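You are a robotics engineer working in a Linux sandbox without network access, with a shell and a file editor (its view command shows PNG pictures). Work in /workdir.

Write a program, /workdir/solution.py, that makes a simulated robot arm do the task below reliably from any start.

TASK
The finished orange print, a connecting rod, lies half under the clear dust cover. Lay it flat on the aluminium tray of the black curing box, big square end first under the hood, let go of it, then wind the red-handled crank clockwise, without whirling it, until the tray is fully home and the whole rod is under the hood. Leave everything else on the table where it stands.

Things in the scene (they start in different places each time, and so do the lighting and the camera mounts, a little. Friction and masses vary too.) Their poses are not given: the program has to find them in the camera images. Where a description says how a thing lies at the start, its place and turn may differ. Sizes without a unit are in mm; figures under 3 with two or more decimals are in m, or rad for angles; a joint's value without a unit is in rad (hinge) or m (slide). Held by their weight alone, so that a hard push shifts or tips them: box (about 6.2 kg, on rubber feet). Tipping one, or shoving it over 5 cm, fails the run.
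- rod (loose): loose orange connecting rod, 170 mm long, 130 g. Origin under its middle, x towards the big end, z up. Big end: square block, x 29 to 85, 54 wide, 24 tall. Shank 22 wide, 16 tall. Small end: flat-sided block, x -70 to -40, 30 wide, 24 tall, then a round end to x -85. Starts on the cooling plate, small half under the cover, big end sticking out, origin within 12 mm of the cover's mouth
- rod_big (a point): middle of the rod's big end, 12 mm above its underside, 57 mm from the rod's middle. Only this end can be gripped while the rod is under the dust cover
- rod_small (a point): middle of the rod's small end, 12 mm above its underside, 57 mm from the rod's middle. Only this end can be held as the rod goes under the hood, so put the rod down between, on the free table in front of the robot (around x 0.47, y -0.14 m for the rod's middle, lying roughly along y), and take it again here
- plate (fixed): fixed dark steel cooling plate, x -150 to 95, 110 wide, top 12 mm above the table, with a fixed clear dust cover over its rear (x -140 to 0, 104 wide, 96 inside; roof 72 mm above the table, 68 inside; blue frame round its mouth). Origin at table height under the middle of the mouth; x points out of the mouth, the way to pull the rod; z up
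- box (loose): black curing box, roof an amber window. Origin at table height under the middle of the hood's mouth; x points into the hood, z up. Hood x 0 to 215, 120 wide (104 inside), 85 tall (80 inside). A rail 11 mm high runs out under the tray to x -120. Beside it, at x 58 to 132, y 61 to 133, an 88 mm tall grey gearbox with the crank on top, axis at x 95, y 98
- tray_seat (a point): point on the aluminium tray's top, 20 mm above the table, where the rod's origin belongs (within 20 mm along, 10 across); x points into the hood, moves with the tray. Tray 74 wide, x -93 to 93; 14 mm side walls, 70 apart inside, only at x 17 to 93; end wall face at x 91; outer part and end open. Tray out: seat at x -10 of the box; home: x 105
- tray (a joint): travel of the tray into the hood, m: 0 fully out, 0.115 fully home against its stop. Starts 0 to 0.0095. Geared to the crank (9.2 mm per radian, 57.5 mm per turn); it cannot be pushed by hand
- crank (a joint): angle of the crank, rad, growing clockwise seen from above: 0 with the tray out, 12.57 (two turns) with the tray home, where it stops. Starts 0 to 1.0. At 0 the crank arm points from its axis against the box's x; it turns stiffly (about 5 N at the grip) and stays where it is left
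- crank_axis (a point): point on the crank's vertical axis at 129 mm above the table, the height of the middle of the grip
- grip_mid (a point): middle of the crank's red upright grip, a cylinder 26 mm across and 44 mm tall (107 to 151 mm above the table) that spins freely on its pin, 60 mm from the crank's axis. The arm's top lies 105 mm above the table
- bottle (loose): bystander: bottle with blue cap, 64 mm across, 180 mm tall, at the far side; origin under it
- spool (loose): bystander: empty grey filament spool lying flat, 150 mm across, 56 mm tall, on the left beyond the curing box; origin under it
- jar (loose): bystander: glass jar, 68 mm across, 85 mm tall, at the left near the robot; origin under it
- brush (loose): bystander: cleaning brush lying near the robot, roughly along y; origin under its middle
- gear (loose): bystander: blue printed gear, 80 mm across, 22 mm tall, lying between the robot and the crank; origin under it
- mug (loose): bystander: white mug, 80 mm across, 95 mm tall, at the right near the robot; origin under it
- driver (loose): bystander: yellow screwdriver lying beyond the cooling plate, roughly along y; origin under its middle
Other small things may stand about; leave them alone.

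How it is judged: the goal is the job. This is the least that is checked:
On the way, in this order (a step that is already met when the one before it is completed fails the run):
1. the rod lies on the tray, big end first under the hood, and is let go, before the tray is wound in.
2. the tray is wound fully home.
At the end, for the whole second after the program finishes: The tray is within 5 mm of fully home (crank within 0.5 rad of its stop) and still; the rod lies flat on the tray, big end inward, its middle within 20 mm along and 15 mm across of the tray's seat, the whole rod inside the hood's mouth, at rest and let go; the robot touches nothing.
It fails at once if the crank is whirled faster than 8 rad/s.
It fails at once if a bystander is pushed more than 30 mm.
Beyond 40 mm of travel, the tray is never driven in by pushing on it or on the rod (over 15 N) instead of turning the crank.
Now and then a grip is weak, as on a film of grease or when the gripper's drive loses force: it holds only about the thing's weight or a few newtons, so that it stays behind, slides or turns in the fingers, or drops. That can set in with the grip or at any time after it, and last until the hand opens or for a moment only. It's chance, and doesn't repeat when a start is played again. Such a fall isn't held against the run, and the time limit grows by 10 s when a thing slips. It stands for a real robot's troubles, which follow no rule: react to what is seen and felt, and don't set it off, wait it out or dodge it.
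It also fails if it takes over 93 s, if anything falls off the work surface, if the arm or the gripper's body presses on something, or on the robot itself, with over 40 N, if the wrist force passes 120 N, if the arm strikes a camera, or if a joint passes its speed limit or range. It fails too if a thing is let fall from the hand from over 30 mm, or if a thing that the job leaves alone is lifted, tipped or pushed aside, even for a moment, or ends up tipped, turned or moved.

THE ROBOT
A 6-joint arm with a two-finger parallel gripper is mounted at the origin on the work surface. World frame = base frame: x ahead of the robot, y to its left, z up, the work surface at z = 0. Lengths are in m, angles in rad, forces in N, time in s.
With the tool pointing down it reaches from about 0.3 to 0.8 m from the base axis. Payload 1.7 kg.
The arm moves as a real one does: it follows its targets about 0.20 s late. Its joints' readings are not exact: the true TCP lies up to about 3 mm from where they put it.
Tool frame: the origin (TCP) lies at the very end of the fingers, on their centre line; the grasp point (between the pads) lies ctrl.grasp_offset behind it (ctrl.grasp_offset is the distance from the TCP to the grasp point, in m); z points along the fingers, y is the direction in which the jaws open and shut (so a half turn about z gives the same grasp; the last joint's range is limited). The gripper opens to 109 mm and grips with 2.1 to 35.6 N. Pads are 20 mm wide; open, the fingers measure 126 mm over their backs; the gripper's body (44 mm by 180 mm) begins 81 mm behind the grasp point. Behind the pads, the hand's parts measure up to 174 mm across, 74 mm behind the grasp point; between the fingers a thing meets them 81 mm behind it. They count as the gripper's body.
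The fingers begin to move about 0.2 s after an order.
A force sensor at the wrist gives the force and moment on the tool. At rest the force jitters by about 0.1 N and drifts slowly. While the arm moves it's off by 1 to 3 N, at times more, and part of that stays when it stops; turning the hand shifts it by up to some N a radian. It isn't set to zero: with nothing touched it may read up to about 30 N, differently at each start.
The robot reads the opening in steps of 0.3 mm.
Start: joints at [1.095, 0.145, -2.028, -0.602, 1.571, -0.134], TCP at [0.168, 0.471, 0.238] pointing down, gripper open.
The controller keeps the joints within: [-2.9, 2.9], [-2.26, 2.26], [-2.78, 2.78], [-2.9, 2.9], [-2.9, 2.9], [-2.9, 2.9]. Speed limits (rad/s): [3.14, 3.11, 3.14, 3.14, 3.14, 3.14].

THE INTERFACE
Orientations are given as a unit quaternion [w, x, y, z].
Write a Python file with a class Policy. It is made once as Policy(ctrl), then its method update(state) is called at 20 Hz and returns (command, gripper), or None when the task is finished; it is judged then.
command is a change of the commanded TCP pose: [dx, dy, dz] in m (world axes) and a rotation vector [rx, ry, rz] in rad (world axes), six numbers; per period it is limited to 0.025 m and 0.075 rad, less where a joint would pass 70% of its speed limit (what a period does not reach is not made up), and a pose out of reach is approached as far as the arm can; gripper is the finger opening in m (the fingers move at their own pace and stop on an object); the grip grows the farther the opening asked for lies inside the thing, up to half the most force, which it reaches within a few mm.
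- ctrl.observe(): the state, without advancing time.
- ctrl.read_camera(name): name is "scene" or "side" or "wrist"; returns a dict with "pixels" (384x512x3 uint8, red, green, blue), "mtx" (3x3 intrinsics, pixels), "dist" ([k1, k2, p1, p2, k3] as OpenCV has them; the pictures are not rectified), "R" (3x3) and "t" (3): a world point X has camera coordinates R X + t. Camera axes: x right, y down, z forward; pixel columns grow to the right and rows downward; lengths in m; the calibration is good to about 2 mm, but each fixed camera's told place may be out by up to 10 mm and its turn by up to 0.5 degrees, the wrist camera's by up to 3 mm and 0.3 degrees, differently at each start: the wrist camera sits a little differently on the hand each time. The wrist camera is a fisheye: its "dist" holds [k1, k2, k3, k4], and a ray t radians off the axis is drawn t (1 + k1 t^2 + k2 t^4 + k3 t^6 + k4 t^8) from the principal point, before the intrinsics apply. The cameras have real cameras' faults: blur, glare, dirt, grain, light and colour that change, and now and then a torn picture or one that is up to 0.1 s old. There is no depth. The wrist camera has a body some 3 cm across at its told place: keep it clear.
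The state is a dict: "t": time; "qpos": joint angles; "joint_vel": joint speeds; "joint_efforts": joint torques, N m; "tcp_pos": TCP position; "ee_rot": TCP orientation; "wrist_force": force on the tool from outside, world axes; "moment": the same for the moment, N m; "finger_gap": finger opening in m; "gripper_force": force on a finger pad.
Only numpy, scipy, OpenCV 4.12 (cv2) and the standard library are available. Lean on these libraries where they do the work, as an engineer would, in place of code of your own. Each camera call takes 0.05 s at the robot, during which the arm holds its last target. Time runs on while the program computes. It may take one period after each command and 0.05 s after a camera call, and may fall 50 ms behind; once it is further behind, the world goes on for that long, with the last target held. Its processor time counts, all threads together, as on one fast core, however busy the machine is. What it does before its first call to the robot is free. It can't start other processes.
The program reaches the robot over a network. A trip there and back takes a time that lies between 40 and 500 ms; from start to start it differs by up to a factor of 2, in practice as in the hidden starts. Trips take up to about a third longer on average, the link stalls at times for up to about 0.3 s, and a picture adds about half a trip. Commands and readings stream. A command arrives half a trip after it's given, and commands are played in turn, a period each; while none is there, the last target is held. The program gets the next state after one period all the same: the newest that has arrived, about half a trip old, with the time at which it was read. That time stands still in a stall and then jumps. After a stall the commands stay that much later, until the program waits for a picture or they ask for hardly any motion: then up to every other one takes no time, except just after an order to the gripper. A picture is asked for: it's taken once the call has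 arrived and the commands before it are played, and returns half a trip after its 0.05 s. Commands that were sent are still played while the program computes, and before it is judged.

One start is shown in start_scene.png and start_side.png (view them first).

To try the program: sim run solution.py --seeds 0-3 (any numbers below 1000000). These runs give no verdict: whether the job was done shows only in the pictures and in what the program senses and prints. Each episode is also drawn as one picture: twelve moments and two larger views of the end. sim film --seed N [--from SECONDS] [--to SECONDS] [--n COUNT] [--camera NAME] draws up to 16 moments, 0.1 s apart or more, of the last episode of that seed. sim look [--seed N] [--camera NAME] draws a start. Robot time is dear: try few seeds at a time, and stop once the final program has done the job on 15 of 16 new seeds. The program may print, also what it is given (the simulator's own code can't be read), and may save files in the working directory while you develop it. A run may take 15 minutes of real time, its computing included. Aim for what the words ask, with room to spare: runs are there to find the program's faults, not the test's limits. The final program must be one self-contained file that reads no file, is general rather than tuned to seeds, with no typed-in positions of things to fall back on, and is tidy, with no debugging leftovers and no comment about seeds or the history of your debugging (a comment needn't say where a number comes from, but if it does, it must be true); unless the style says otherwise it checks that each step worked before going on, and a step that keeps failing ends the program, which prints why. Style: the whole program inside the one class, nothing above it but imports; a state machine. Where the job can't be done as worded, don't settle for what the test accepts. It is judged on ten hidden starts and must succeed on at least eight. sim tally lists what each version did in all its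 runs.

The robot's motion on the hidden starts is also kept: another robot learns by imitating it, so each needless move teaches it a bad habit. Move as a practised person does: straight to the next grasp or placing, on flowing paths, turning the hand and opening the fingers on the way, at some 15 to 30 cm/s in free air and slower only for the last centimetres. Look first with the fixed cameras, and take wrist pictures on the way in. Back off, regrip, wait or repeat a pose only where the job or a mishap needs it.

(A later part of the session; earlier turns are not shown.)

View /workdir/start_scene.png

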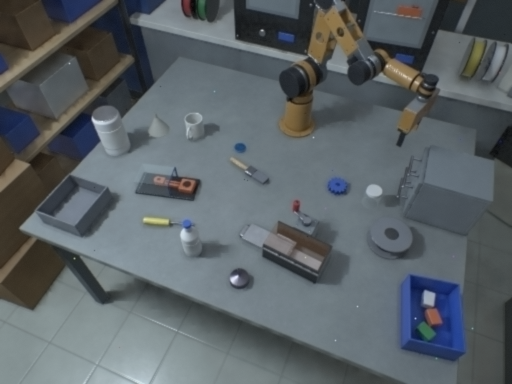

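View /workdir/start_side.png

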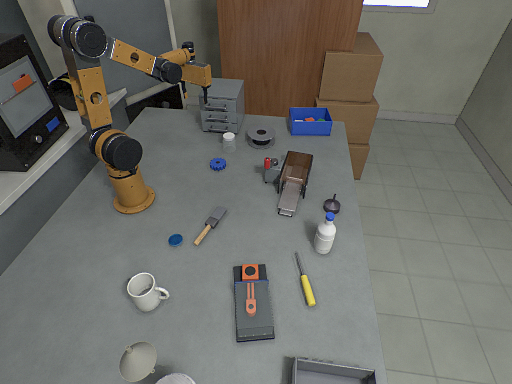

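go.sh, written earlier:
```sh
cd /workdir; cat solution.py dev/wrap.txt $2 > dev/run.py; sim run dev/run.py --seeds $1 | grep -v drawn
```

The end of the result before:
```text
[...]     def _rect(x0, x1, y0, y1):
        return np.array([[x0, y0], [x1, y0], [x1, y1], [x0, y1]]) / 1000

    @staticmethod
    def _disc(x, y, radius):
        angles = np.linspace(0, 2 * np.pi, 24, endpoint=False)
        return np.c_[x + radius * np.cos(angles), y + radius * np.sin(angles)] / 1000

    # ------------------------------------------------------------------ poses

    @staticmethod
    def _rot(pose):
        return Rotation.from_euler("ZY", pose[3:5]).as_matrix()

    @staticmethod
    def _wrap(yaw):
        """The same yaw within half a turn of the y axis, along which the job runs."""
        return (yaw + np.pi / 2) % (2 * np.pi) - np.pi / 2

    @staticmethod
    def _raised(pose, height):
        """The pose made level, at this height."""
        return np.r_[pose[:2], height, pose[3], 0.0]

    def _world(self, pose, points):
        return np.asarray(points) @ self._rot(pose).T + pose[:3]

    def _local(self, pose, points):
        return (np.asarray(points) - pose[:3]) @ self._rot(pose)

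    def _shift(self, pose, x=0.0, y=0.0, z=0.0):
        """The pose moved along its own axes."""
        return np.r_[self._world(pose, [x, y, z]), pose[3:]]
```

```bash
cd /workdir && cat -n solution.py | sed -n 1,430p
```

```bash
cd /workdir && cat -n solution.py | sed -n 430,900p; cat dev/b2.py dev/go.sh
```

```text
     1	import cv2
     2	import numpy as np
     3	from scipy.spatial.transform import Rotation
     4	from scipy.stats import qmc
     5	
     6	
     7	class Policy:
     8	    """Draws the rod from under its cover, regrips it, lays it on the tray and winds the tray home.
     9	
    10	    A state machine: each state is a generator that yields once per control period and returns
    11	    the name of the next state.
    12	
    13	        survey -> pick -> draw_out -> pick -> lift -> to_mouth -> load
    14	               -> take_crank -> wind -> confirm
    15	
    16	    A rod that slips goes through set_down and back to pick; a lost crank goes back to take_crank.
    17	
    18	    A pose is (x, y, z, yaw, pitch). The hand's pose has its origin at the TCP, x towards the wrist
    19	    camera and z up the fingers, so that hand and rod have the same axes in a grip. Shapes are
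    20	    written in mm, everything else is in m, rad, N and s.
    21	    """
    22	
    23	    PERIOD = 0.05
    24	    MAX_VISITS = {"survey": 3, "pick": 12, "draw_out": 4, "lift": 7, "to_mouth": 6, "load": 6,
    25	                  "set_down": 6, "take_crank": 8, "wind": 5, "confirm": 3}
    26	    FAST, CAREFUL, SLOW = 0.28, 0.15, 0.08
    27	    BUMP, JAM = 8.0, 45.0                   # forces that count as a collision, and as a jammed crank
    28	    PLAY = 0.034                            # how much wider than a thing the fingers open for it
    29	    SQUEEZE = 0.005                         # full force, yet too little travel to flip a dropped thing
    30	    INERTIA = np.array([0.095, 0, 0.014])   # wrist moment per acceleration along the hand's axes
    31	    TABLE = (0.25, 0.88, -0.60, 0.50)       # the part of the table that is searched
    32	
    33	    BIG, SMALL = 0.057, -0.055              # where along the rod it is gripped
    34	    WIDTH = {BIG: 0.054, SMALL: 0.030}
    35	    TIP_HEIGHT = 0.005                      # fingertips above the rod's underside
    36	    CARRY_HEIGHT = 0.030                    # rod's underside: over the tray, under the cover's roof
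    37	    PUT_DOWN = np.array([0.47, -0.14])      # the area that the task names for the regrip
    38	
    39	    PLATE_TOP, TRAY_TOP, SEAT_OUT = 0.012, 0.020, -0.010
    40	    AXIS = np.array([0.095, 0.098, 0.0])    # of the crank, in the box
    41	    CRANK_RADIUS, CRANK_STOP, GEAR = 0.060, 4 * np.pi, 0.115 / (4 * np.pi)
    42	    GRIP_WIDTH, GRIP_MID, GRIP_CLEAR = 0.026, 0.129, 0.170
    43	    WIND_SPEED = 2.3                        # rad/s
    44	    SHRINK = 0.004                          # share by which the arm cuts a circle, per (rad/s)^2
    45	    GIVE = 2.4e-5                           # m per N and radian wound
    46	
    47	    def __init__(self, ctrl):
    48	        self.trials = (2 * qmc.Sobol(5, scramble=False).random(4096) - 1).astype(np.float32)
    49	        self._make_models()
    50	        self.ctrl = ctrl
    51	        self.state, self.activity = "survey", None
    52	        self.visits = dict.fromkeys(self.MAX_VISITS, 0)
    53	        self.trouble = ""
    54	
    55	        self.now, self.recent = None, []    # the newest state, and the last three that differ
    56	        self.force = self.force_zero = None
    57	        self.mount = None                   # the wrist camera's turn and place in the hand
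    58	        self.target = None                  # the commanded hand pose
    59	        self.plan = np.zeros((0, 5))        # its coming changes, one row per period
    60	        self.opening = 0.109
    61	        self.slack = 0                      # periods since the pads last felt anything
    62	
    63	        self.rod = self.plate = self.box = self.bottle = self.clutter = self.survey_error = None
    64	        self.misses = 0                     # looks that did not show the rod
    65	        self.angle = 0.0                    # of the crank
    66	        self.rod_in_place = False           # seen on its seat since the winding began
    67	        self.end = self.held = None         # where the rod is gripped, and its pose in the hand
    68	        self.overhang = 0.0                 # the wrist's moment while the rod is held level
    69	        self.sagged = False
    70	        self.aim = 0.0                      # how far to the side the wrist camera sees a centred thing
    71	
    72	    def update(self, state):
    73	        if self.now is None:
    74	            self.now, self.recent, self.force = state, [state], state["wrist_force"]
    75	            self.target = self._hand()
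    76	        self.now, self.force = state, 0.5 * (self.force + state["wrist_force"])
    77	        if state["t"] > self.recent[-1]["t"] + 0.5 * self.PERIOD:
    78	            self.recent = self.recent[-2:] + [state]
    79	            self.slack = self.slack + 1 if state["gripper_force"] < 0.3 else 0
    80	
    81	        while self.state not in ("done", "failed"):
    82	            if self.activity is None:
    83	                self.visits[self.state] += 1
    84	                if self.visits[self.state] > self.MAX_VISITS[self.state]:
    85	                    self.state = "failed"
    86	                    break
    87	                self.activity = getattr(self, "_" + self.state)()
    88	            try:
    89	                next(self.activity)
    90	                return self._command(), self.opening
    91	            except StopIteration as end:
    92	                self.state, self.activity = end.value, None
    93	        print("Done: the rod is under the hood and the tray is home." if self.state == "done"
    94	              else f"Giving up: {self.trouble}.")
    95	        return None
    96	
    97	    def _retry(self, state, why):
    98	        """Notes what went wrong and names the state that deals with it."""
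    99	        self.trouble = why
   100	        print(f"{self.now['t']:.1f} s: {why}")
   101	        return state
   102	
   103	    # ------------------------------------------------------------------ states
   104	
   105	    def _survey(self):
   106	        """Finds rod, box, crank and bottle roughly, and the free table, with the fixed cameras."""
   107	        wrist = self.ctrl.read_camera("wrist")
   108	        pics = [self._picture("scene"), self._picture("side")]
   109	        yield
   110	        self.target, self.force_zero = self._hand(), self.force
   111	        self.mount = (wrist["R"] @ self._rot(self.target),
   112	                      self._local(self.target, -wrist["R"].T @ wrist["t"]))
   113	        rod, box = self._spot_rod(pics), self._spot_box(pics)
   114	        if rod is None or box is None:
   115	            return self._retry("survey", "the fixed cameras do not show rod, box and crank")
   116	        self.rod, self.plate = rod, rod * [1, 1, 0, 1, 0]
   117	        self.box, self.angle = box
   118	        self.bottle, self.clutter = self._spot_bottle(pics), self._find_clutter(pics)
   119	        return "pick"
   120	
   121	    def _pick(self):
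   122	        """Grips the rod: by its big end while it is on the plate, else by its small end."""
   123	        self.rod = self._resting(self.rod)
   124	        self.end = self._free_end()
   125	        hover = self._shift(self.rod, self.end) * [1, 1, 1, 1, 0]
   126	        hover[2] += 0.065 if self.end == self.BIG else 0.045
   127	        if self.end == self.BIG:
   128	            self.opening = self.WIDTH[self.BIG] + self.PLAY
   129	        if not (yield from self._travel(hover)):
   130	            return self._retry("pick", "the hand met something on its way to the rod")
   131	
   132	        pic = self._picture("wrist")
   133	        rod = self._find_rod(pic)
   134	        if rod is None:
   135	            self.misses += 1
   136	            if self.misses > 3:
   137	                return self._retry("failed", "the rod is not seen lying flat anywhere near")
   138	            self._glide(self._raised(hover, 0.12), self.CAREFUL)
   139	            yield from self._follow()
   140	            self._respot_rod()
   141	            return self._retry("pick", "the wrist camera does not show the rod")
   142	        if self.survey_error is None:
   143	            self._correct_survey(pic, rod)
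   144	        self.rod = rod
   145	        if self._seated():
   146	            return "take_crank"
   147	        grasp = self._shift(rod, self.end, 0, self.TIP_HEIGHT)
   148	        along, across, _ = self._local(hover, grasp[:3])
   149	        if self._free_end() != self.end or abs(along) > 0.05 or abs(across) > 0.035:
   150	            return self._retry("pick", "the rod is not where it was expected")
   151	
   152	        self.opening = self.WIDTH[self.end] + self.PLAY
   153	        self._glide(grasp + [0, 0, 0.028, 0, 0], self.CAREFUL, ramp=0.25)
   154	        self._glide(grasp, self.SLOW, ramp=0.25, overlap=0.2)
   155	        if not (yield from self._close_on(self.WIDTH[self.end])):
   156	            return self._retry("pick", "the fingers did not close on the rod")
   157	        self.held = np.array([-self.end, 0, -self.TIP_HEIGHT, 0, 0])
   158	        return "draw_out" if self.end == self.BIG else "lift"
   159	
   160	    def _draw_out(self):
   161	        """Draws the rod out from under the cover and lays it on the free table."""
   162	        spot = self._free_spot()
   163	        if spot is None:
   164	            yield from self._let_go(self.WIDTH[self.BIG] + self.PLAY)
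   165	            return self._retry("failed", "there is no free place on the table to regrip the rod")
   166	        lifted = self._raised(self.rod, self.CARRY_HEIGHT)
   167	        under_cover = max(0.0, 0.085 - self._local(self.plate, self.rod[:3])[0])
   168	        self._carry(lifted, self.SLOW, ramp=0.2)
   169	        self._carry(self._shift(lifted, under_cover), 0.2, overlap=0.25)
   170	        self._carry(self._raised(spot, self.CARRY_HEIGHT), 0.2, overlap=0.4)
   171	        self._carry(self._raised(spot, 0.001), self.SLOW, overlap=0.25)
   172	        if not (yield from self._follow(self._carrying)):
   173	            return self._retry("set_down", "the rod slipped or caught on its way out")
   174	        self.rod = spot
   175	        self.opening = self.WIDTH[self.BIG] + 0.022
   176	        yield from self._wait(0.15)
   177	        self._find_box(self._picture("wrist"), 0.016, 0.06)
   178	        yield from self._let_go(self.opening)
   179	        return "pick"
   180	
   181	    def _lift(self):
   182	        """Lifts the rod by its small end and checks it: one that has sagged would ram the tray."""
   183	        self._carry(self._raised(self.rod, self.CARRY_HEIGHT), self.CAREFUL, ramp=0.25)
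   184	        if (yield from self._follow(self._carrying)):
   185	            yield from self._wait(0.15)
   186	            self.overhang = self._bending()
   187	            if self._check_hold():
   188	                return "to_mouth"
   189	        return self._retry("set_down", "the rod has slid or turned in the fingers")
   190	
   191	    def _to_mouth(self):
   192	        """Carries the rod to the hood's mouth, feeling for its weight all the way."""
   193	        self._carry(self._raised(self._mouth(), self.CARRY_HEIGHT), self.CAREFUL, ramp=0.3)
   194	        self.sagged = False
   195	        if (yield from self._follow(self._carrying_level)):
   196	            return "load"
   197	        return self._retry("lift" if self.sagged else "set_down", "the rod slipped or caught on its way to the tray")
   198	
   199	    def _load(self):
   200	        """Checks rod and hood from close by, slides the rod in and lays it on the tray."""
   201	        yield from self._wait(0.1)
   202	        pic = self._check_hold()
   203	        if not pic:
   204	            return self._retry("set_down", "the rod has slid or turned in the fingers")
   205	        if not self._find_box(pic, 0.012, 0.04):
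   206	            return self._retry("load", "the wrist camera does not show the hood")
   207	        self.aim = self._world(self.held, [self.SMALL, 0, 0])[1]
   208	        seat = self._shift(self._seat(), -0.002)
   209	        self._carry(self._raised(seat, self.CARRY_HEIGHT), self.CAREFUL)
   210	        self._carry(self._raised(seat, self.TRAY_TOP + 0.001), 0.04, ramp=0.25, overlap=0.25)
   211	        if not (yield from self._follow(self._carrying)):
   212	            return self._retry("set_down", "the rod slipped or caught under the hood")
   213	        self.opening = self.GRIP_WIDTH + self.PLAY
   214	        yield from self._wait(0.25)
   215	        seated = self._find_load(self._picture("wrist"))
   216	        yield from self._let_go(self.opening)
   217	        return "take_crank" if seated else self._retry("pick", "the rod is not seen on its seat")
   218	
   219	    def _set_down(self):
   220	        """After a slip: lowers what is still in the fingers and opens them for a fresh grip."""
   221	        self._carrying()
   222	        if self.end == self.SMALL:                      # the rod may have nudged the box
   223	            self._find_box(self._picture("wrist"), 0.012, 0.04)
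   224	        if self._gripping():
   225	            rest = self._world(self._resting(self.rod), [self.end, 0, self.TIP_HEIGHT + 0.002])
   226	            self.force_zero = self.force
   227	            self._glide(self._goal() - [0, 0, max(self._goal()[2] - rest[2], 0), 0, 0], 0.035, ramp=0.25)
   228	            yield from self._follow(self._unhindered)
   229	        elif self.end == self.BIG:                      # left behind, out of the wrist camera's view
   230	            self._respot_rod()
   231	        yield from self._let_go(self.WIDTH[self.end] + self.PLAY)
   232	        return "pick"
   233	
   234	    def _take_crank(self):
   235	        """Goes over to the crank and grips it."""
   236	        self.opening = self.GRIP_WIDTH + self.PLAY
   237	        start = self._goal()
   238	        self._glide(self._raised(start, self.GRIP_CLEAR + 0.005), self.FAST)
   239	        self._glide(self._over_crank(self.GRIP_CLEAR), self.FAST, overlap=0.55 if start[2] < 0.07 else 0.15)
   240	        if not (yield from self._follow(self._unhindered)):
   241	            return self._retry("take_crank", "the hand met something on its way to the crank")
   242	        if not (yield from self._look_at_crank()):
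   243	            return self._retry("take_crank", "the wrist camera does not show the crank")
   244	
   245	        self._glide(self._over_crank(self.GRIP_CLEAR - 0.008), self.CAREFUL, ramp=0.2)
   246	        self._glide(self._over_crank(self.GRIP_MID - self.ctrl.grasp_offset), 0.12, ramp=0.25, overlap=0.2)
   247	        if not (yield from self._close_on(self.GRIP_WIDTH)):
   248	            return self._retry("take_crank", "the fingers did not close on the crank")
   249	        return "wind"
   250	
   251	    def _wind(self):
   252	        """Leads the crank round to its stop, on a circle that slowly gives way to forces across it."""
   253	        self._find_crank(self._picture("wrist"))        # closing the jaws turns the crank a little
   254	        centre = self.now["tcp_pos"] - self._crank_arm(self.angle)
   255	        led, widening = self.angle, 0.0
   256	        to_go = self.CRANK_STOP + 0.015 - led           # a millimetre more, to lean on the stop
   257	        for turn in to_go * self._profile(to_go / self.WIND_SPEED, 0.8):
   258	            led += turn
   259	            scale = 1 + widening + self.SHRINK * (turn / self.PERIOD) ** 2
   260	            self.plan = np.r_[centre + scale * self._crank_arm(led) - self.target[:3], 0, 0][None]
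   261	            yield
   262	            if not self._gripping() or self._load_felt() > self.JAM:
   263	                yield from self._let_go(self.GRIP_WIDTH + self.PLAY)
   264	                return self._retry("take_crank", "the crank slipped from the fingers or jammed")
   265	            before, self.angle = self.angle, self._crank_angle(self.now["tcp_pos"] - centre, self.angle)
   266	            give = self.GIVE * abs(self.angle - before) * (self.now["wrist_force"] - self.force_zero)
   267	            outward = self._crank_arm(self.angle) / self.CRANK_RADIUS
   268	            centre += 1.5 * (give @ outward) * outward + [0, 0, give[2]]
   269	            widening += give @ outward / self.CRANK_RADIUS
   270	        yield from self._wait(0.1)
   271	        self.angle = led
   272	        yield from self._let_go(self.GRIP_WIDTH + 0.022)
   273	        return "confirm"
   274	
   275	    def _confirm(self):
   276	        """Leaves the crank and checks that the tray is home with the rod under the hood."""
   277	        self._glide(self._raised(self._goal(), self.GRIP_CLEAR + 0.01), self.CAREFUL)
   278	        yield from self._follow()
   279	        if not (yield from self._look_at_crank()):
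   280	            return self._retry("confirm", "the wrist camera does not show the crank")
   281	        if self.angle < self.CRANK_STOP - 0.15:
   282	            return self._retry("take_crank", "the crank is short of its stop")
   283	        if not self.rod_in_place:
   284	            return self._retry("confirm", "the rod is not seen on its seat under the hood")
   285	        return "done"
   286	
   287	    def _look_at_crank(self):
   288	        """Finds box and crank from above: from here, or else from where no finger is in the way."""
   289	        for step_back in (False, True):
   290	            if step_back:
   291	                self._glide(self._shift(self.box, 0.0, self.AXIS[1], self.GRIP_CLEAR + 0.02), self.FAST)
   292	                yield from self._follow()
   293	            yield from self._wait(0.1)
   294	            pic = self._picture("wrist")
   295	            if self._find_box(pic, 0.008, 0.03) and self._find_crank(pic):
   296	                if self.visits["wind"]:
   297	                    self.rod_in_place = self._find_load(pic)
   298	                return True
   299	        return False
   300	
   301	    # ------------------------------------------------------------------ motion
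   302	
   303	    def _hand(self):
   304	        """The hand's pose as the joints tell it."""
   305	        ahead = Rotation.from_quat(self.now["ee_rot"], scalar_first=True).as_matrix()[:, 0]
   306	        return np.r_[self.now["tcp_pos"], self._wrap(np.arctan2(ahead[1], ahead[0])), -np.arcsin(ahead[2])]
   307	
   308	    def _goal(self):
   309	        return self.target + self.plan.sum(0)
   310	
   311	    def _command(self):
   312	        if not len(self.plan):
   313	            return np.zeros(6)
   314	        before, self.target, self.plan = self.target, self.target + self.plan[0], self.plan[1:]
   315	        turn = Rotation.from_matrix(self._rot(self.target) @ self._rot(before).T)
   316	        return np.r_[self.target[:3] - before[:3], turn.as_rotvec()]
   317	
   318	    def _profile(self, cruise, ramp):
   319	        """Each period's share of a move that speeds up and slows down smoothly."""
   320	        shares = np.convolve(np.ones(max(1, int(np.ceil(cruise / self.PERIOD)))),
   321	                             np.hanning(round(ramp / self.PERIOD) + 2)[1:-1])
   322	        return shares / shares.sum()
   323	
   324	    def _glide(self, pose, speed, ramp=0.4, overlap=None):
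   325	        """Adds a straight move to the plan. It starts `overlap` seconds before the plan ends,
   326	        which rounds the corner; by default at once."""
   327	        change = pose - self._goal()
   328	        cruise = max(np.linalg.norm(change[:3]) / speed, np.abs(change[3:]).max() / 0.7)
   329	        move = self._profile(cruise, ramp)[:, None] * change
   330	        start = 0 if overlap is None else max(0, len(self.plan) - round(overlap / self.PERIOD))
   331	        start = max(start, len(self.plan) - len(move))
   332	        self.plan = np.pad(self.plan, ((0, start + len(move) - len(self.plan)), (0, 0)))
   333	        self.plan[start:] += move
   334	
   335	    def _carry(self, rod, speed, **timing):
   336	        """Like _glide, for the pose of the rod in the hand."""
   337	        hand = rod - np.r_[0, 0, 0, self.held[3:]]
   338	        self._glide(self._shift(hand, *-self.held[:3]), speed, **timing)
   339	
   340	    def _follow(self, fine=None, leave=0):
   341	        """Plays the plan but for its last periods. If the check fails, the hand goes back to
   342	        where it was then, as it runs on for a moment, and the result is False."""
   343	        while len(self.plan) > leave:
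   344	            yield
   345	            if fine and not fine():
   346	                self.plan = self.plan[:0]
   347	                self._glide(self._hand(), self.FAST, ramp=0.1)
   348	                yield from self._follow()
   349	                yield from self._settle()
   350	                return False
   351	        return True
   352	
   353	    def _settle(self):
   354	        for _ in range(20):
   355	            yield
   356	            if (np.linalg.norm(self.now["tcp_pos"] - self.target[:3]) < 0.003
   357	                    and np.abs(self.now["joint_vel"]).max() < 0.03):
   358	                break
   359	
   360	    def _wait(self, seconds):
   361	        for _ in range(round(seconds / self.PERIOD)):
   362	            yield
   363	
   364	    def _travel(self, hover):
   365	        """Takes the empty hand to a pose above the rod, clear of the crank on a long way."""
   366	        start = self._goal()
   367	        if start[2] > self.GRIP_MID and np.linalg.norm(hover[:2] - start[:2]) > 0.08:
   368	            via = self._raised(start + 0.6 * (hover - start), self.GRIP_CLEAR + 0.025)
   369	            self._glide(via, self.FAST, ramp=0.6)
   370	            self._glide(hover + [0, 0, 0.035, 0, 0], self.FAST, ramp=0.6, overlap=0.55)
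   371	            self._glide(hover, 0.12, overlap=0.45)
   372	        else:
   373	            self._glide(self._raised(start, hover[2]), self.CAREFUL, ramp=0.3)
   374	            self._glide(hover, 0.22, overlap=0.35)
   375	        return (yield from self._follow(self._unhindered, leave=1))
   376	
   377	    def _close_on(self, width):
   378	        """Finishes the descent and grips. If that fails, opens again and returns False."""
   379	        before, self.force_zero = self.opening, self.force
   380	        if (yield from self._follow(self._unhindered, leave=1)):
   381	            self.opening = width - 0.02
   382	            for _ in range(40):
   383	                yield
   384	                if self.now["gripper_force"] > 8 or self.now["finger_gap"] < width - 0.006:
   385	                    break
   386	            self.opening = width - self.SQUEEZE
   387	            yield
   388	            if self._gripping() and self.now["finger_gap"] < width + 0.004:
   389	                return True
   390	        yield from self._let_go(before)
   391	        return False
   392	
   393	    def _let_go(self, opening):
   394	        self.opening = opening
   395	        for _ in range(30):
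   396	            if self.now["finger_gap"] > opening - 0.016 and self.now["gripper_force"] < 0.5:
   397	                break
   398	            yield
   399	
   400	    def _load_felt(self):
   401	        return np.linalg.norm(self.force - self.force_zero)
   402	
   403	    def _unhindered(self):
   404	        return self._load_felt() < self.BUMP
   405	
   406	    def _gripping(self):
   407	        return self.now["finger_gap"] > self.opening + 0.002 and self.slack < 3
   408	
   409	    def _carrying(self):
   410	        """Keeps track of the rod in the hand; False once it is lost or runs into something."""
   411	        if not self._gripping():
   412	            return False
   413	        hand = self._hand()
   414	        self.rod = np.r_[self._world(hand, self.held[:3]), hand[3:] + self.held[3:]]
   415	        return self._unhindered() or len(self.plan) < 2
   416	
   417	    def _bending(self):
   418	        """The wrist's moment about the jaws' axis, less what the hand's inertia adds."""
   419	        before, middle, after = self.recent
   420	        speeds = [(b["tcp_pos"] - a["tcp_pos"]) / (b["t"] - a["t"]) for a, b in ((before, middle), (middle, after))]
   421	        acceleration = 2 * (speeds[1] - speeds[0]) / (after["t"] - before["t"])
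   422	        axes = self._rot(self._hand())
   423	        return middle["moment"] @ axes[:, 1] - self.INERTIA @ (acceleration @ axes)
   424	
   425	    def _carrying_level(self):
   426	        """Like _carrying, and False when the rod's overhang is no longer felt."""
   427	        missing = self.overhang - self._bending()
   428	        self.overhang -= np.clip(missing, -0.007, 0.007)    # the sensor drifts as the hand turns
   429	        self.sagged = missing > 0.06
   430	        return self._carrying() and not self.sagged
```

```text
   430	        return self._carrying() and not self.sagged
   431	
   432	    # ------------------------------------------------------------------ the scene
   433	
   434	    def _seat(self):
   435	        return self._shift(self.box, self.SEAT_OUT + self.GEAR * self.angle, 0, self.TRAY_TOP)
   436	
   437	    def _mouth(self):
   438	        """The rod's pose before it goes in; at an angle if that keeps the hand off the bottle."""
   439	        seat = self._seat()
   440	        along = self._local(seat, self.rod[:3])[0]
   441	        if along > -0.08:
   442	            return self._shift(seat, min(along, 0.0))
   443	        options = []
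   444	        for short, turn in ((0.1, 0.0), (0.085, 0.0), (0.085, -0.1), (0.08, -0.2)):
   445	            pose = self._shift(self._shift(seat, 0.085 - short) + [0, 0, 0, turn, 0], -0.085)
   446	            room = 0.025
   447	            if self.bottle is not None:
   448	                beside = np.abs(self._local(self._shift(pose, self.SMALL), self.bottle)[:2]) - [0.022, 0.090]
   449	                room = min(room, np.linalg.norm(np.maximum(beside, 0)) - 0.032)
   450	            options.append((room, pose))
   451	        return max(options, key=lambda option: option[0])[1]
   452	
   453	    def _seated(self):
   454	        seat = self._seat()
   455	        along, across, _ = self._local(seat, self.rod[:3])
   456	        return abs(along) < 0.013 and abs(across) < 0.008 and abs(self.rod[3] - seat[3]) < 0.12
   457	
   458	    def _ground(self, points, margin):
   459	        """The height of table, plate, rail or tray under the points, or within a margin beside."""
   460	        ground = np.zeros(len(points))
   461	        for pose, x0, x1, half_width, top in ((self.plate, -0.150, 0.095, 0.055, self.PLATE_TOP),
   462	                                              (self.box, -0.120, 0.215, 0.025, 0.011),
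   463	                                              (self._seat(), -0.093, 0.093, 0.037, self.TRAY_TOP)):
   464	            x, y, _ = self._local(pose, points).T
   465	            ground[(x > x0) & (x < x1) & (abs(y) < half_width + margin)] = top
   466	        return ground
   467	
   468	    def _resting(self, rod):
   469	        """The rod's pose with the height and slope at which it lies there."""
   470	        along = np.linspace(-0.082, 0.082, 24)
   471	        ground = self._ground(self._world(rod * [1, 1, 1, 1, 0], np.outer(along, [1, 0, 0])), 0.01)
   472	        slopes = np.linspace(-0.3, 0.3, 61)
   473	        heights = (ground + np.outer(slopes, along)).max(1)
   474	        best = np.argmin(heights - 0.015 * slopes)      # the centre of mass as low as it gets
   475	        return np.r_[rod[:2], heights[best], rod[3], slopes[best]]
   476	
   477	    def _free_end(self):
   478	        """The small end, unless it is still over the plate or the fingers have no room there."""
   479	        x, y, _ = self._local(self.plate, self._world(self.rod, [-0.085, 0, 0]))
   480	        tips = self._world(self.rod, [[self.SMALL + dx, dy, self.TIP_HEIGHT]
   481	                                      for dx in (-0.012, 0.012) for dy in (-0.04, -0.02, 0.02, 0.04)])
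   482	        blocked = (self._ground(tips, 0.0) > tips[:, 2] + 0.002).any()
   483	        return self.BIG if blocked or (x < 0.095 and abs(y) < 0.065) else self.SMALL
   484	
   485	    def _free_spot(self):
   486	        """A rod pose near the named area, on the way to the tray, with room for the fingers.
   487	        What the cameras see there may be a shadow, so only plate and box rule a place out."""
   488	        corner = self.TABLE[::2] - self.survey_error[:2]
   489	        fixed = np.zeros_like(self.clutter)
   490	        for pose, outline in ((self.plate, self._rect(-160, 105, -65, 65)),
   491	                              (self.box, self._rect(-135, 215, -55, 55))):
   492	            cells = (self._world(pose, np.c_[outline, np.zeros(4)])[:, :2] - corner) / 0.004
   493	            cv2.fillPoly(fixed, [np.rint(cells[:, ::-1]).astype(np.int32)], 1)
   494	        room = 0.004 * cv2.distanceTransform(1 - (fixed | self.clutter), cv2.DIST_L2, 5)
   495	        footprint = np.array([[x, y, 0] for x in range(-65, 70, 12) for y in (-46, -23, 0, 23, 46)]
   496	                             + [[-85, -10, 0], [-85, 10, 0], [85, -27, 0], [85, 27, 0]]) / 1000
   497	        offsets = np.arange(-0.096, 0.121, 0.008)
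   498	        places = self.PUT_DOWN + np.stack(np.meshgrid(offsets, offsets), -1).reshape(-1, 2)
   499	        mouth = self._shift(self._seat(), -0.1)
   500	        detour = (np.linalg.norm(places - self.rod[:2], axis=1) + np.linalg.norm(places - mouth[:2], axis=1)
   501	                  + 0.5 * np.linalg.norm(places - self.PUT_DOWN, axis=1))
   502	        detour[self._local(mouth, np.c_[places, np.zeros(len(places))])[:, 0] > 0] = np.inf
   503	        best, spot = np.inf, None
   504	        for turn in (0.0, -0.2, 0.2):
   505	            yaw = 0.5 * (self.rod[3] + self.box[3]) + turn
   506	            points = places[:, None] + self._world(np.array([0, 0, 0, yaw, 0]), footprint)[:, :2]
   507	            cells = tuple(np.rint((points - corner) / 0.004).astype(int).T)
   508	            cost = (detour + 0.15 * abs(turn) - 8 * np.minimum(room[cells].min(0), 0.022)
   509	                    + 0.03 * self.clutter[cells].sum(0))
   510	            cost[fixed[cells].any(0)] = np.inf
   511	            if cost.min() < best:
   512	                best, spot = cost.min(), np.r_[places[cost.argmin()], 0, yaw, 0]
   513	        return spot
   514	
   515	    def _crank_arm(self, angle):
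   516	        """From the crank's axis to its grip."""
   517	        return self.CRANK_RADIUS * self._rot(self.box) @ [-np.cos(angle), np.sin(angle), 0]
   518	
   519	    def _crank_angle(self, arm, near):
   520	        x, y, _ = arm @ self._rot(self.box)
   521	        return near + (np.arctan2(y, -x) - near + np.pi) % (2 * np.pi) - np.pi
   522	
   523	    def _over_crank(self, height):
   524	        grip = np.r_[self._world(self.box, self.AXIS) + self._crank_arm(self.angle), self.box[3:]]
   525	        return self._raised(self._shift(grip, 0, -self.aim), height)
   526	
   527	    # ------------------------------------------------------------------ finding things
   528	
   529	    def _spot_rod(self, pics, near=None):
   530	        """The rod's pose from the fixed cameras, or None."""
   531	        warm = sum(np.minimum(self._overhead(p, p["warm"], 0.03, 0.005), 0.3) for p in pics)
   532	        rough = self._match(warm, self.rod_templates, near)
   533	        rough = self._raised(rough, self.PLATE_TOP) if near is None else self._resting(rough)
   534	        fits = [self._fit(p, self.rod_model, rough, [0.025, 0.025, 0, 0.2, 0], "orange") for p in pics]
   535	        poses = [pose for pose, match in fits if match > 0.6]
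   536	        return np.mean(poses, axis=0) if poses else None
   537	
   538	    def _respot_rod(self):
   539	        """Looks for a strayed rod with the fixed cameras."""
   540	        rod = self._spot_rod([self._picture("scene"), self._picture("side")], near=self.rod)
   541	        if rod is not None:
   542	            self.rod = rod if self.survey_error is None else rod - self.survey_error
   543	
   544	    def _spot_box(self, pics):
   545	        """The box's pose and the crank's angle from the fixed cameras, or None."""
   546	        amber = sum(np.minimum(self._overhead(p, p["warm"], 0.085, 0.005), 0.08) for p in pics)
   547	        roof = self._match(amber, self.roof_templates)
   548	        red = sum(self._overhead(p, np.maximum(p["red"], 0), self.GRIP_MID, 0.005) for p in pics)
   549	        grip = np.r_[self._cells(red).reshape(-1, 2)[cv2.GaussianBlur(red, (0, 0), 2).argmax()], 0, 0, 0]
   550	        if self._local(roof, grip[:3])[1] < 0:          # the crank is on the hood's left
   551	            roof[3] = self._wrap(roof[3] + np.pi)
   552	        found = []
   553	        for pic in pics:
   554	            box, match = self._fit(pic, self.hood_model, self._shift(roof, -0.105),
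   555	                                   [0.025, 0.025, 0, 0.14, 0], "colour")
   556	            seen, _ = self._fit(pic, self.grip_model, grip, [0.02, 0.02, 0, 0, 0], "red")
   557	            x, y, _ = self._local(box, seen[:3]) - self.AXIS
   558	            if match > 0.4 and abs(np.hypot(x, y) - self.CRANK_RADIUS) < 0.015:
   559	                found.append(np.r_[box, np.arctan2(y, -x)])
   560	        if not found:
   561	            return None
   562	        found = np.mean(found, axis=0)
   563	        return found[:5], max(found[5], 0.0)
   564	
   565	    def _spot_bottle(self, pics):
   566	        """Where both fixed cameras see the bottle's blue cap near the tray's end, or None."""
   567	        blue = np.minimum(*[cv2.GaussianBlur(self._overhead(p, p["blue"], 0.172, 0.005), (0, 0), 2.5) for p in pics])
   568	        cells = self._cells(blue)
   569	        blue[np.linalg.norm(cells - self._shift(self.box, -0.16)[:2], axis=2) > 0.25] = 0
   570	        return np.r_[cells.reshape(-1, 2)[blue.argmax()], 0] if blue.max() > 0.02 else None
   571	
   572	    def _find_clutter(self, pics):
   573	        """Table cells of 4 mm in which both fixed cameras see an edge."""
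   574	        edges, square = [], np.ones((3, 3))
   575	        for pic in pics:
   576	            view = np.log(self._overhead(pic, pic["pixels"], 0.008, 0.004).astype(np.float32) + 10)
   577	            edge = cv2.morphologyEx(cv2.GaussianBlur(view, (0, 0), 1), cv2.MORPH_GRADIENT, square)
   578	            edge = np.linalg.norm(edge, axis=2)
   579	            edges.append(cv2.dilate(edge - 2 * np.median(edge), square))
   580	        return (np.minimum(*edges) > 0.06).astype(np.uint8)
   581	
   582	    def _find_rod(self, pic):
   583	        """The lying rod's pose in a wrist picture: where it was, else anywhere near; or None."""
   584	        def fit(rod, heave):
   585	            for spread in ([0.025, 0.025, 0, 0.2, 0], [0.006, 0.006, heave, 0.05, 0]):
   586	                rod, match = self._fit(pic, self.rod_model, self._resting(rod), spread, "orange")
   587	            return self._resting(rod), match
   588	
   589	        rod, match = fit(self.rod, 0)
   590	        if match < 0.8:
   591	            warm = np.minimum(pic["warm"], 0.4)
   592	            body = self._project(pic, self._world(pic["hand"], [0.024, 0, 0.092]))
   593	            warm[int(body[1]) - 8:] = 0                 # the hand's body is orange too
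   594	            rough = self._match(self._overhead(pic, warm, 0.03, 0.005), self.rod_templates, self.rod)
   595	            other, better = fit(rough, 0.004)
   596	            if better > max(match + 0.05, 0.72):
   597	                return other
   598	        return rod if match > 0.58 else None
   599	
   600	    def _check_hold(self):
   601	        """A wrist picture that shows the rod in the hand much as it was gripped, or None.
   602	        Refines how it is held."""
   603	        ends = [[self.SMALL, 0, 0], [0.085, 0, 0]]
   604	        for _ in range(2):
   605	            pic = self._picture("wrist")
   606	            hand = pic["hand"]
   607	            rod, match = self._fit(pic, self.rod_model, self._shift(hand, *self.held[:3]),
   608	                                   [0.015, 0.015, 0.01, 0.05, 0.1], "orange")
   609	            seen = np.r_[self._local(hand, rod[:3]), rod[3:] - hand[3:]]
   610	            sag = (self._world(self.held, ends) - self._world(seen, ends))[:, 2]
   611	            if match > 0.6 and abs(seen[0] + self.SMALL) < 0.012 and np.abs(sag).max() < 0.008:
   612	                self.rod, self.held[[0, 1, 3]] = rod, seen[[0, 1, 3]]
   613	                return pic
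   614	        return None
   615	
   616	    def _correct_survey(self, pic, rod):
   617	        """The first close look at the rod shows the plate, and by how much the fixed cameras are out."""
   618	        self.survey_error = (self.rod - rod) * [1, 1, 0, 0, 0]
   619	        self.box = self.box - self.survey_error
   620	        if self.bottle is not None:
   621	            self.bottle = self.bottle - self.survey_error[:3]
   622	        plate, match = self._fit(pic, self.plate_model, self._raised(rod, 0), [0.018, 0.018, 0, 0.12, 0], "colour")
   623	        self.plate = self._raised(plate if match > 0.7 else rod, 0)
   624	
   625	    def _find_box(self, pic, shift, turn):
   626	        """Refines the box's pose in a wrist picture, searching all round if it does not fit where
   627	        it was; False if it does not show."""
   628	        samples, solids = self.tray_model
   629	        travel = np.array([self.SEAT_OUT + self.GEAR * self.angle, 0, 0])
   630	        model = (np.vstack([self.hood_model[0], samples + np.outer([1, 0, 0, 0], travel)]),
   631	                 np.vstack([self.hood_model[1], solids + travel]))
   632	
   633	        def fit(guess, shift, turn):
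   634	            return self._fit(pic, model, guess, [shift, shift, 0, turn, 0], "colour", [(self.rod, self.rod_model[1])])
   635	
   636	        box, match = fit(self.box, shift, turn)
   637	        if match < 0.62:
   638	            around = [fit(self._shift(self.box, x, y), 0.017, 0.17)
   639	                      for x in (-0.015, 0.015, 0.045) for y in (-0.03, 0, 0.03)]
   640	            other, better = fit(max(around, key=lambda found: found[1])[0], 0.005, 0.03)
   641	            if better > match + 0.08:
   642	                box, match = other, better
   643	        if match > 0.5:
   644	            self.box = self._raised(box, 0)
   645	        return match > 0.5
   646	
   647	    def _find_crank(self, pic):
   648	        """Refines the crank's axis and angle in a wrist picture; False if its grip does not show."""
   649	        axis = np.r_[self._world(self.box, self.AXIS), 0, 0]
   650	        ring = axis[:3] + [self._crank_arm(a) for a in np.linspace(0, 2 * np.pi, 120)]
   651	        red = cv2.remap(cv2.GaussianBlur(pic["red"], (0, 0), 4),
   652	                        self._project(pic, [ring + [0, 0, 0.135]]).astype(np.float32), None, cv2.INTER_LINEAR)
   653	        grip, match = self._fit(pic, self.grip_model, np.r_[ring[red.argmax()], 0, 0], [0.008, 0.008, 0, 0, 0], "red")
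   654	        pin, pin_match = self._fit(pic, self.pin_model, grip, [0.004, 0.004, 0, 0, 0], "red")
   655	        hub, hub_match = self._fit(pic, self.hub_model, axis, [0.004, 0.004, 0, 0, 0], "colour")
   656	        grip, hub = pin if pin_match > 0.7 else grip, hub if hub_match > 0.6 else axis
   657	        arm = (grip - hub)[:3] * [1, 1, 0]
   658	        if max(match, pin_match) < 0.6 or abs(np.linalg.norm(arm) - self.CRANK_RADIUS) > 0.005:
   659	            return False
   660	        self.box = self.box + (hub - axis) * [1, 1, 0, 0, 0]
   661	        self.angle = self._crank_angle(arm, self.angle)
   662	        return True
   663	
   664	    def _find_load(self, pic):
< truncated lines 236-239 >
...= self._find_rod(pic)
   669	        if rod is None:
   670	            return False
   671	        self.rod = rod
   672	        if self.visits["wind"]:
   673	            turns = round(self._local(self._seat(), rod[:3])[0] / (2 * np.pi * self.GEAR))
   674	            self.angle += 2 * np.pi * turns
   675	        return self._seated()
   676	
   677	    # ------------------------------------------------------------------ pictures
   678	
   679	    def _picture(self, camera):
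   680	        """A picture with its colour maps, balanced on the grey table, and what blocks its view."""
   681	        pic = self.ctrl.read_camera(camera)
   682	        pic["eye"], pic["screens"] = -pic["R"].T @ pic["t"], []
   683	        image = cv2.GaussianBlur(pic["pixels"].astype(np.float32), (0, 0), 0.7)
   684	        grey = np.median(image[70:230:4, 150:360:4].reshape(-1, 3), axis=0)
   685	        r, g, b = cv2.split(image / np.maximum(grey, 10))
   686	        pic["colour"] = cv2.sqrt(cv2.merge([r, g, b]))
   687	        pic["orange"], pic["red"] = r - b, (r - g - 2 * np.maximum(g - b, 0)) / np.sqrt(r + 0.1)
   688	        pic["warm"] = np.maximum(np.minimum(2 * (r - g), r - b), 0) / (r + g + b + 0.3)
   689	        pic["blue"] = np.maximum(b - r, 0) / (r + g + b + 0.3)
   690	        if camera == "wrist":
   691	            turn = pic["R"].T @ self.mount[0]
   692	            pic["hand"] = np.r_[pic["eye"] - turn @ self.mount[1],
   693	                                self._wrap(np.arctan2(turn[1, 0], turn[0, 0])), -np.arcsin(turn[2, 0])]
   694	            y = 500 * self.now["finger_gap"]
   695	            finger = np.array([[[-11, y - 1, 0], [11, y + 12, 92]], [[-11, y + 8, 30], [11, y + 30, 92]]])
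   696	            parts = np.vstack([[[[-24, -92, 92], [24, 92, 200]]], finger, finger * [1, -1, 1]])
   697	            pic["screens"].append((pic["hand"], parts / 1000))
   698	        return pic
   699	
   700	    @staticmethod
   701	    def _project(pic, points):
   702	        seen = np.asarray(points) @ pic["R"].T + pic["t"]
   703	        flat = np.maximum(seen.reshape(-1, 1, 3), [-np.inf, -np.inf, 1e-3])
   704	        lens = cv2.fisheye if len(pic["dist"]) == 4 else cv2
   705	        pixels = lens.projectPoints(flat, np.zeros(3), np.zeros(3), pic["mtx"], pic["dist"])[0]
   706	        return pixels.reshape(seen.shape[:-1] + (2,))
   707	
   708	    def _overhead(self, pic, image, height, cell):
   709	        """The image laid on a level plane over the table: rows along x, columns along y."""
   710	        x0, x1, y0, y1 = self.TABLE
   711	        plane = np.c_[cell * pic["R"][:, 1], cell * pic["R"][:, 0], pic["R"] @ [x0, y0, height] + pic["t"]]
   712	        lens = cv2.fisheye if len(pic["dist"]) == 4 else cv2
   713	        maps = lens.initUndistortRectifyMap(pic["mtx"], pic["dist"], np.eye(3), np.linalg.inv(plane),
   714	                                            (round((y1 - y0) / cell), round((x1 - x0) / cell)), cv2.CV_32FC1)
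   715	        return cv2.remap(image, *maps, cv2.INTER_LINEAR)
   716	
   717	    def _cells(self, view):
   718	        """The x and y of each 5 mm cell of an overhead view."""
   719	        return self.TABLE[::2] + 0.005 * np.moveaxis(np.indices(view.shape), 0, -1)
   720	
   721	    def _match(self, view, templates, near=None):
   722	        """The pose of the template that fits an overhead view of 5 mm cells best; if a pose is
   723	        given, among the poses near it."""
   724	        cells, allowed = self._cells(view), True
   725	        if near is not None:
   726	            allowed = np.linalg.norm(cells - near[:2], axis=2) < 0.15
   727	            templates = [(yaw, kernel) for yaw, kernel in templates if abs(yaw - near[3]) < 0.7]
   728	        scores = np.array([cv2.filter2D(view, -1, kernel, borderType=cv2.BORDER_CONSTANT)
   729	                           for _, kernel in templates]) * allowed
   730	        best, row, column = np.unravel_index(scores.argmax(), scores.shape)
   731	        return np.r_[cells[row, column], 0, templates[best][0], 0]
   732	
   733	    def _hidden(self, eye, points, pose, solids):
   734	        """Which points lie behind one of the solid blocks of a thing at this pose."""
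   735	        start = self._local(pose, eye)
   736	        reach = (solids - start)[..., None] / (self._local(pose, points) - start + 1e-9).T
   737	        enter, leave = reach.min(1).max(1), reach.max(1).min(1)
   738	        return ((enter < leave) & (enter < 1) & (leave > 0)).any(0)
   739	
   740	    def _fit(self, pic, model, guess, spread, channel, screens=()):
   741	        """Moves a model, by up to about `spread`, until its edges lie on the picture's: first a
   742	        search over trial poses, then robust least squares. In a one-colour map only the outline
   743	        counts, bright inside. Returns the pose and the share of its visible edges that were found."""
   744	        (samples, solids), image = model, pic[channel]
   745	        spread, pose = np.asarray(spread) + 1e-6, guess.copy()
   746	        for reach, window in ((30, 1.5), (5, 1.0), (5, 0.8)):
   747	            place, along, face1, face2 = (samples @ self._rot(pose).T).transpose(1, 0, 2)
   748	            place = place + pose[:3]
   749	            view = pic["eye"] - place
   750	            front1, front2 = (face1 * view).sum(1) > 0, (face2 * view).sum(1) > 0
   751	            seen = front1 != front2 if image.ndim == 2 else front1 | front2
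   752	            seen &= view @ pic["R"][2] < -0.3 * np.linalg.norm(view, axis=1)
   753	            for owner, blocks in ((pose, solids), *pic["screens"], *screens):
   754	                seen &= ~self._hidden(pic["eye"], place, owner, blocks)
   755	            if seen.sum() < 15:
   756	                return guess, 0.0
   757	
   758	            # How far each edge sample moves across its edge, in pixels, as the pose changes.
   759	            nudged = [self._world(pose + d, samples[seen, 0]) for d in 1e-4 * np.eye(5)]
   760	            uv = self._project(pic, [place[seen], (place + 1e-4 * along)[seen],
   761	                                     (place + 1e-4 * (face1 + face2))[seen], *nudged])
   762	            uv, tangent, outward, moved = uv[0], uv[1] - uv[0], uv[2] - uv[0], uv[3:] - uv[0]
   763	            across = tangent[:, ::-1] * [1, -1] / (np.linalg.norm(tangent, axis=1, keepdims=True) + 1e-12)
   764	            across *= np.where((across * outward).sum(1, keepdims=True) < 0, -1, 1)
   765	            jacobian = (moved * across).sum(2).T / 1e-4 * spread
   766	
   767	            # Edge strength on a line across each sample, in steps of half a pixel.
   768	            steps = np.arange(-2 * reach, 2 * reach + 1) / 2
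   769	            lines = (uv[:, None] + steps[:, None] * across[:, None]).astype(np.float32)
   770	            slope = np.gradient(cv2.remap(image, lines, None, cv2.INTER_LINEAR,
   771	                                          borderMode=cv2.BORDER_REPLICATE), axis=1)
   772	            edges = np.maximum(-slope, 0) if image.ndim == 2 else np.linalg.norm(slope, axis=2)
   773	
   774	            change = np.zeros(5)
   775	            if reach > 5:
   776	                noise = 3 * np.median(np.abs(slope)) + 0.012
   777	                votes = cv2.GaussianBlur(edges / (edges + noise), (9, 1), 1.5)[::2]
   778	                index = self.trials @ (2 * jacobian[::2].T).astype(np.float32) + (2 * reach + 0.5)
   779	                index = np.clip(index, 0, 4 * reach).astype(np.int32) + len(steps) * np.arange(len(votes))
   780	                change += self.trials[votes.ravel()[index].sum(1).argmax()]
   781	            for _ in range(6):
   782	                expected = jacobian @ change
   783	                near = edges ** 2 * np.exp(-0.5 * ((steps - expected[:, None]) / window) ** 2)
   784	                strength = near.sum(1) / (5 * window)
   785	                offset = near @ steps / (near.sum(1) + 1e-12) - expected
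   786	                weight = strength / (strength + noise ** 2) / (1 + offset ** 2)
   787	                pull = jacobian.T @ (weight * offset) - 0.5 * ((pose - guess) / spread + change)
   788	                change += np.linalg.solve(jacobian.T * weight @ jacobian + 0.5 * np.eye(5), pull)
   789	            pose += change * spread
   790	        found = weight > 0.3
   791	        if image.ndim == 2:                             # what glare has bleached is not missing
   792	            inside = cv2.remap(pic["pixels"], lines[:, [2 * reach - 4]], None, cv2.INTER_LINEAR)
   793	            bleached = ~found & (inside[:, 0].min(1) > 190)
   794	            return pose, found.sum() / max(len(found) - bleached.sum(), 0.65 * len(found))
   795	        return pose, found.mean()
   796	
   797	    # ------------------------------------------------------------------ shapes
   798	
   799	    def _make_models(self):
   800	        rect, disc = self._rect, self._disc
   801	        big_end, shank = rect(29.6, 84.4, -26.4, 26.4), rect(-40, 29, -11, 11)
   802	        small_end = np.vstack([disc(-70, 0, 15)[6:19], [[-0.04, -0.015], [-0.04, 0.015]]])
   803	        self.rod_model = self._model(
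   804	            0.004, [(big_end, 0, 24), (shank, 0, 16)], [(small_end, 0, 24)],
   805	            marks=[(disc(57, 0, 17.8), 24), (disc(-65, 0, 8), 24)])
   806	        self.plate_model = self._model(0.006, [(rect(-150, 95, -55, 55), 0, 12)])
   807	        self.grip_model = self._model(0.004, [], [(disc(0, 0, 13), 107, 151)])
   808	        self.pin_model = self._model(0.004, [], marks=[(disc(0, 0, 6), 152)])
   809	        self.hub_model = self._model(0.004, [], marks=[(disc(0, 0, 15), 108)])
   810	        self.hood_model = self._model(
   811	            0.009, [(rect(0, 215, 52, 60), 5, 85), (rect(0, 215, -60, -52), 5, 85),
   812	                    (rect(207, 215, -52, 52), 5, 85), (rect(58, 132, 61, 133), 5, 88)],
   813	            marks=[(rect(0, 207, -52, 52), 85), (disc(95, 98, 15), 108)])
   814	        self.tray_model = self._model(0.007, [(rect(-93, 93, -37, 37), 17, 20)],
   815	                                      marks=[(rect(17, 93, -36.5, 36.5), 34)])
   816	        self.rod_templates = self._templates([big_end, shank, small_end], range(-90, 270, 12))
   817	        self.roof_templates = self._templates([rect(-105, 105, -54, 54)], range(0, 180, 9))
   818	
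   819	    @staticmethod
   820	    def _model(step, solids, see_through=(), marks=()):
   821	        """Edge samples of upright prisms (outline, bottom, top) and of flat dark marks (outline,
   822	        height), and the blocks that hide things. A sample holds its place, its direction and the
   823	        normals of the two faces that meet there."""
   824	        up, samples = np.array([0.0, 0.0, 1.0]), []
   825	
   826	        def edge(a, b, face1, face2):
   827	            length = np.linalg.norm(b - a)
   828	            n = max(1, round(length / step))
   829	            samples.extend([a + (b - a) * (i + 0.5) / n, (b - a) / length, face1, face2] for i in range(n))
   830	
   831	        def sides(outline, z):
   832	            a = np.c_[outline, np.full(len(outline), z / 1000)]
   833	            b = np.roll(a, -1, axis=0)
   834	            out = np.cross(b - a, up) / np.linalg.norm(b - a, axis=1, keepdims=True)
   835	            return zip(a, b, out, np.roll(out, 1, axis=0))
   836	
   837	        for outline, bottom, top in (*solids, *see_through):
   838	            height = up * (top - bottom) / 1000
   839	            for a, b, out, previous in sides(outline, bottom):
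   840	                edge(a, b, -up, out)
   841	                edge(a + height, b + height, up, out)
   842	                edge(a, a + height, previous, out)
   843	        for outline, z in marks:
   844	            for a, b, out, _ in sides(outline, z):
   845	                edge(a, b, up, -up - 0.01 * out)
   846	        blocks = [[np.r_[outline.min(0), bottom / 1000] + 5e-4, np.r_[outline.max(0), top / 1000] - 5e-4]
   847	                  for outline, bottom, top in solids]
   848	        return np.array(samples), np.array(blocks).reshape(-1, 2, 3)
   849	
   850	    def _templates(self, outlines, degrees):
   851	        """For each yaw, a kernel of 5 mm cells that sets a shape against its surroundings."""
   852	        templates = []
   853	        for yaw in np.radians(degrees):
   854	            shape = np.zeros((55, 55), np.uint8)
   855	            for outline in outlines:
   856	                corners = self._world(np.array([0, 0, 0, yaw, 0]), np.c_[outline, np.zeros(len(outline))])
   857	                cells = np.rint(16 * (corners[:, 1::-1] / 0.005 + 27)).astype(np.int32)
   858	                cv2.fillPoly(shape, [cells], 255, shift=4)
   859	            ring = cv2.dilate(shape, np.ones((7, 7))) - shape
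   860	            templates.append((yaw, (shape / shape.sum() - ring / ring.sum()).astype(np.float32)))
   861	        return templates
   862	
   863	    @staticmethod
   864	    def _rect(x0, x1, y0, y1):
   865	        return np.array([[x0, y0], [x1, y0], [x1, y1], [x0, y1]]) / 1000
   866	
   867	    @staticmethod
   868	    def _disc(x, y, radius):
   869	        angles = np.linspace(0, 2 * np.pi, 24, endpoint=False)
   870	        return np.c_[x + radius * np.cos(angles), y + radius * np.sin(angles)] / 1000
   871	
   872	    # ------------------------------------------------------------------ poses
   873	
   874	    @staticmethod
   875	    def _rot(pose):
   876	        return Rotation.from_euler("ZY", pose[3:5]).as_matrix()
   877	
   878	    @staticmethod
   879	    def _wrap(yaw):
   880	        """The same yaw within half a turn of the y axis, along which the job runs."""
   881	        return (yaw + np.pi / 2) % (2 * np.pi) - np.pi / 2
   882	
   883	    @staticmethod
   884	    def _raised(pose, height):
   885	        """The pose made level, at this height."""
   886	        return np.r_[pose[:2], height, pose[3], 0.0]
   887	
   888	    def _world(self, pose, points):
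   889	        return np.asarray(points) @ self._rot(pose).T + pose[:3]
   890	
   891	    def _local(self, pose, points):
   892	        return (np.asarray(points) - pose[:3]) @ self._rot(pose)
   893	
   894	    def _shift(self, pose, x=0.0, y=0.0, z=0.0):
   895	        """The pose moved along its own axes."""
   896	        return np.r_[self._world(pose, [x, y, z]), pose[3:]]
from off import *
import glob
for fn in sorted(glob.glob('data/r_*.pkl')):
    d=pickle.load(open(fn,'rb'));d={'scene':d['pics'][0],'side':d['pics'][1]}
    p=Policy(C(d));pics=[p._picture('scene'),p._picture('side')];p.rod=p._spot_rod(pics);p.box,p.angle=p._spot_box(pics);p.bottle=p._spot_bottle(pics)
    m=p._mouth();print(fn,p.bottle,p.box[[0,1,3]],round(p.angle,2),p._local(p._seat(),m[:3]),round(m[3]-p.box[3],2))
cd /workdir; cat solution.py dev/wrap.txt $2 > dev/run.py; sim run dev/run.py --seeds $1 | grep -v drawn
```

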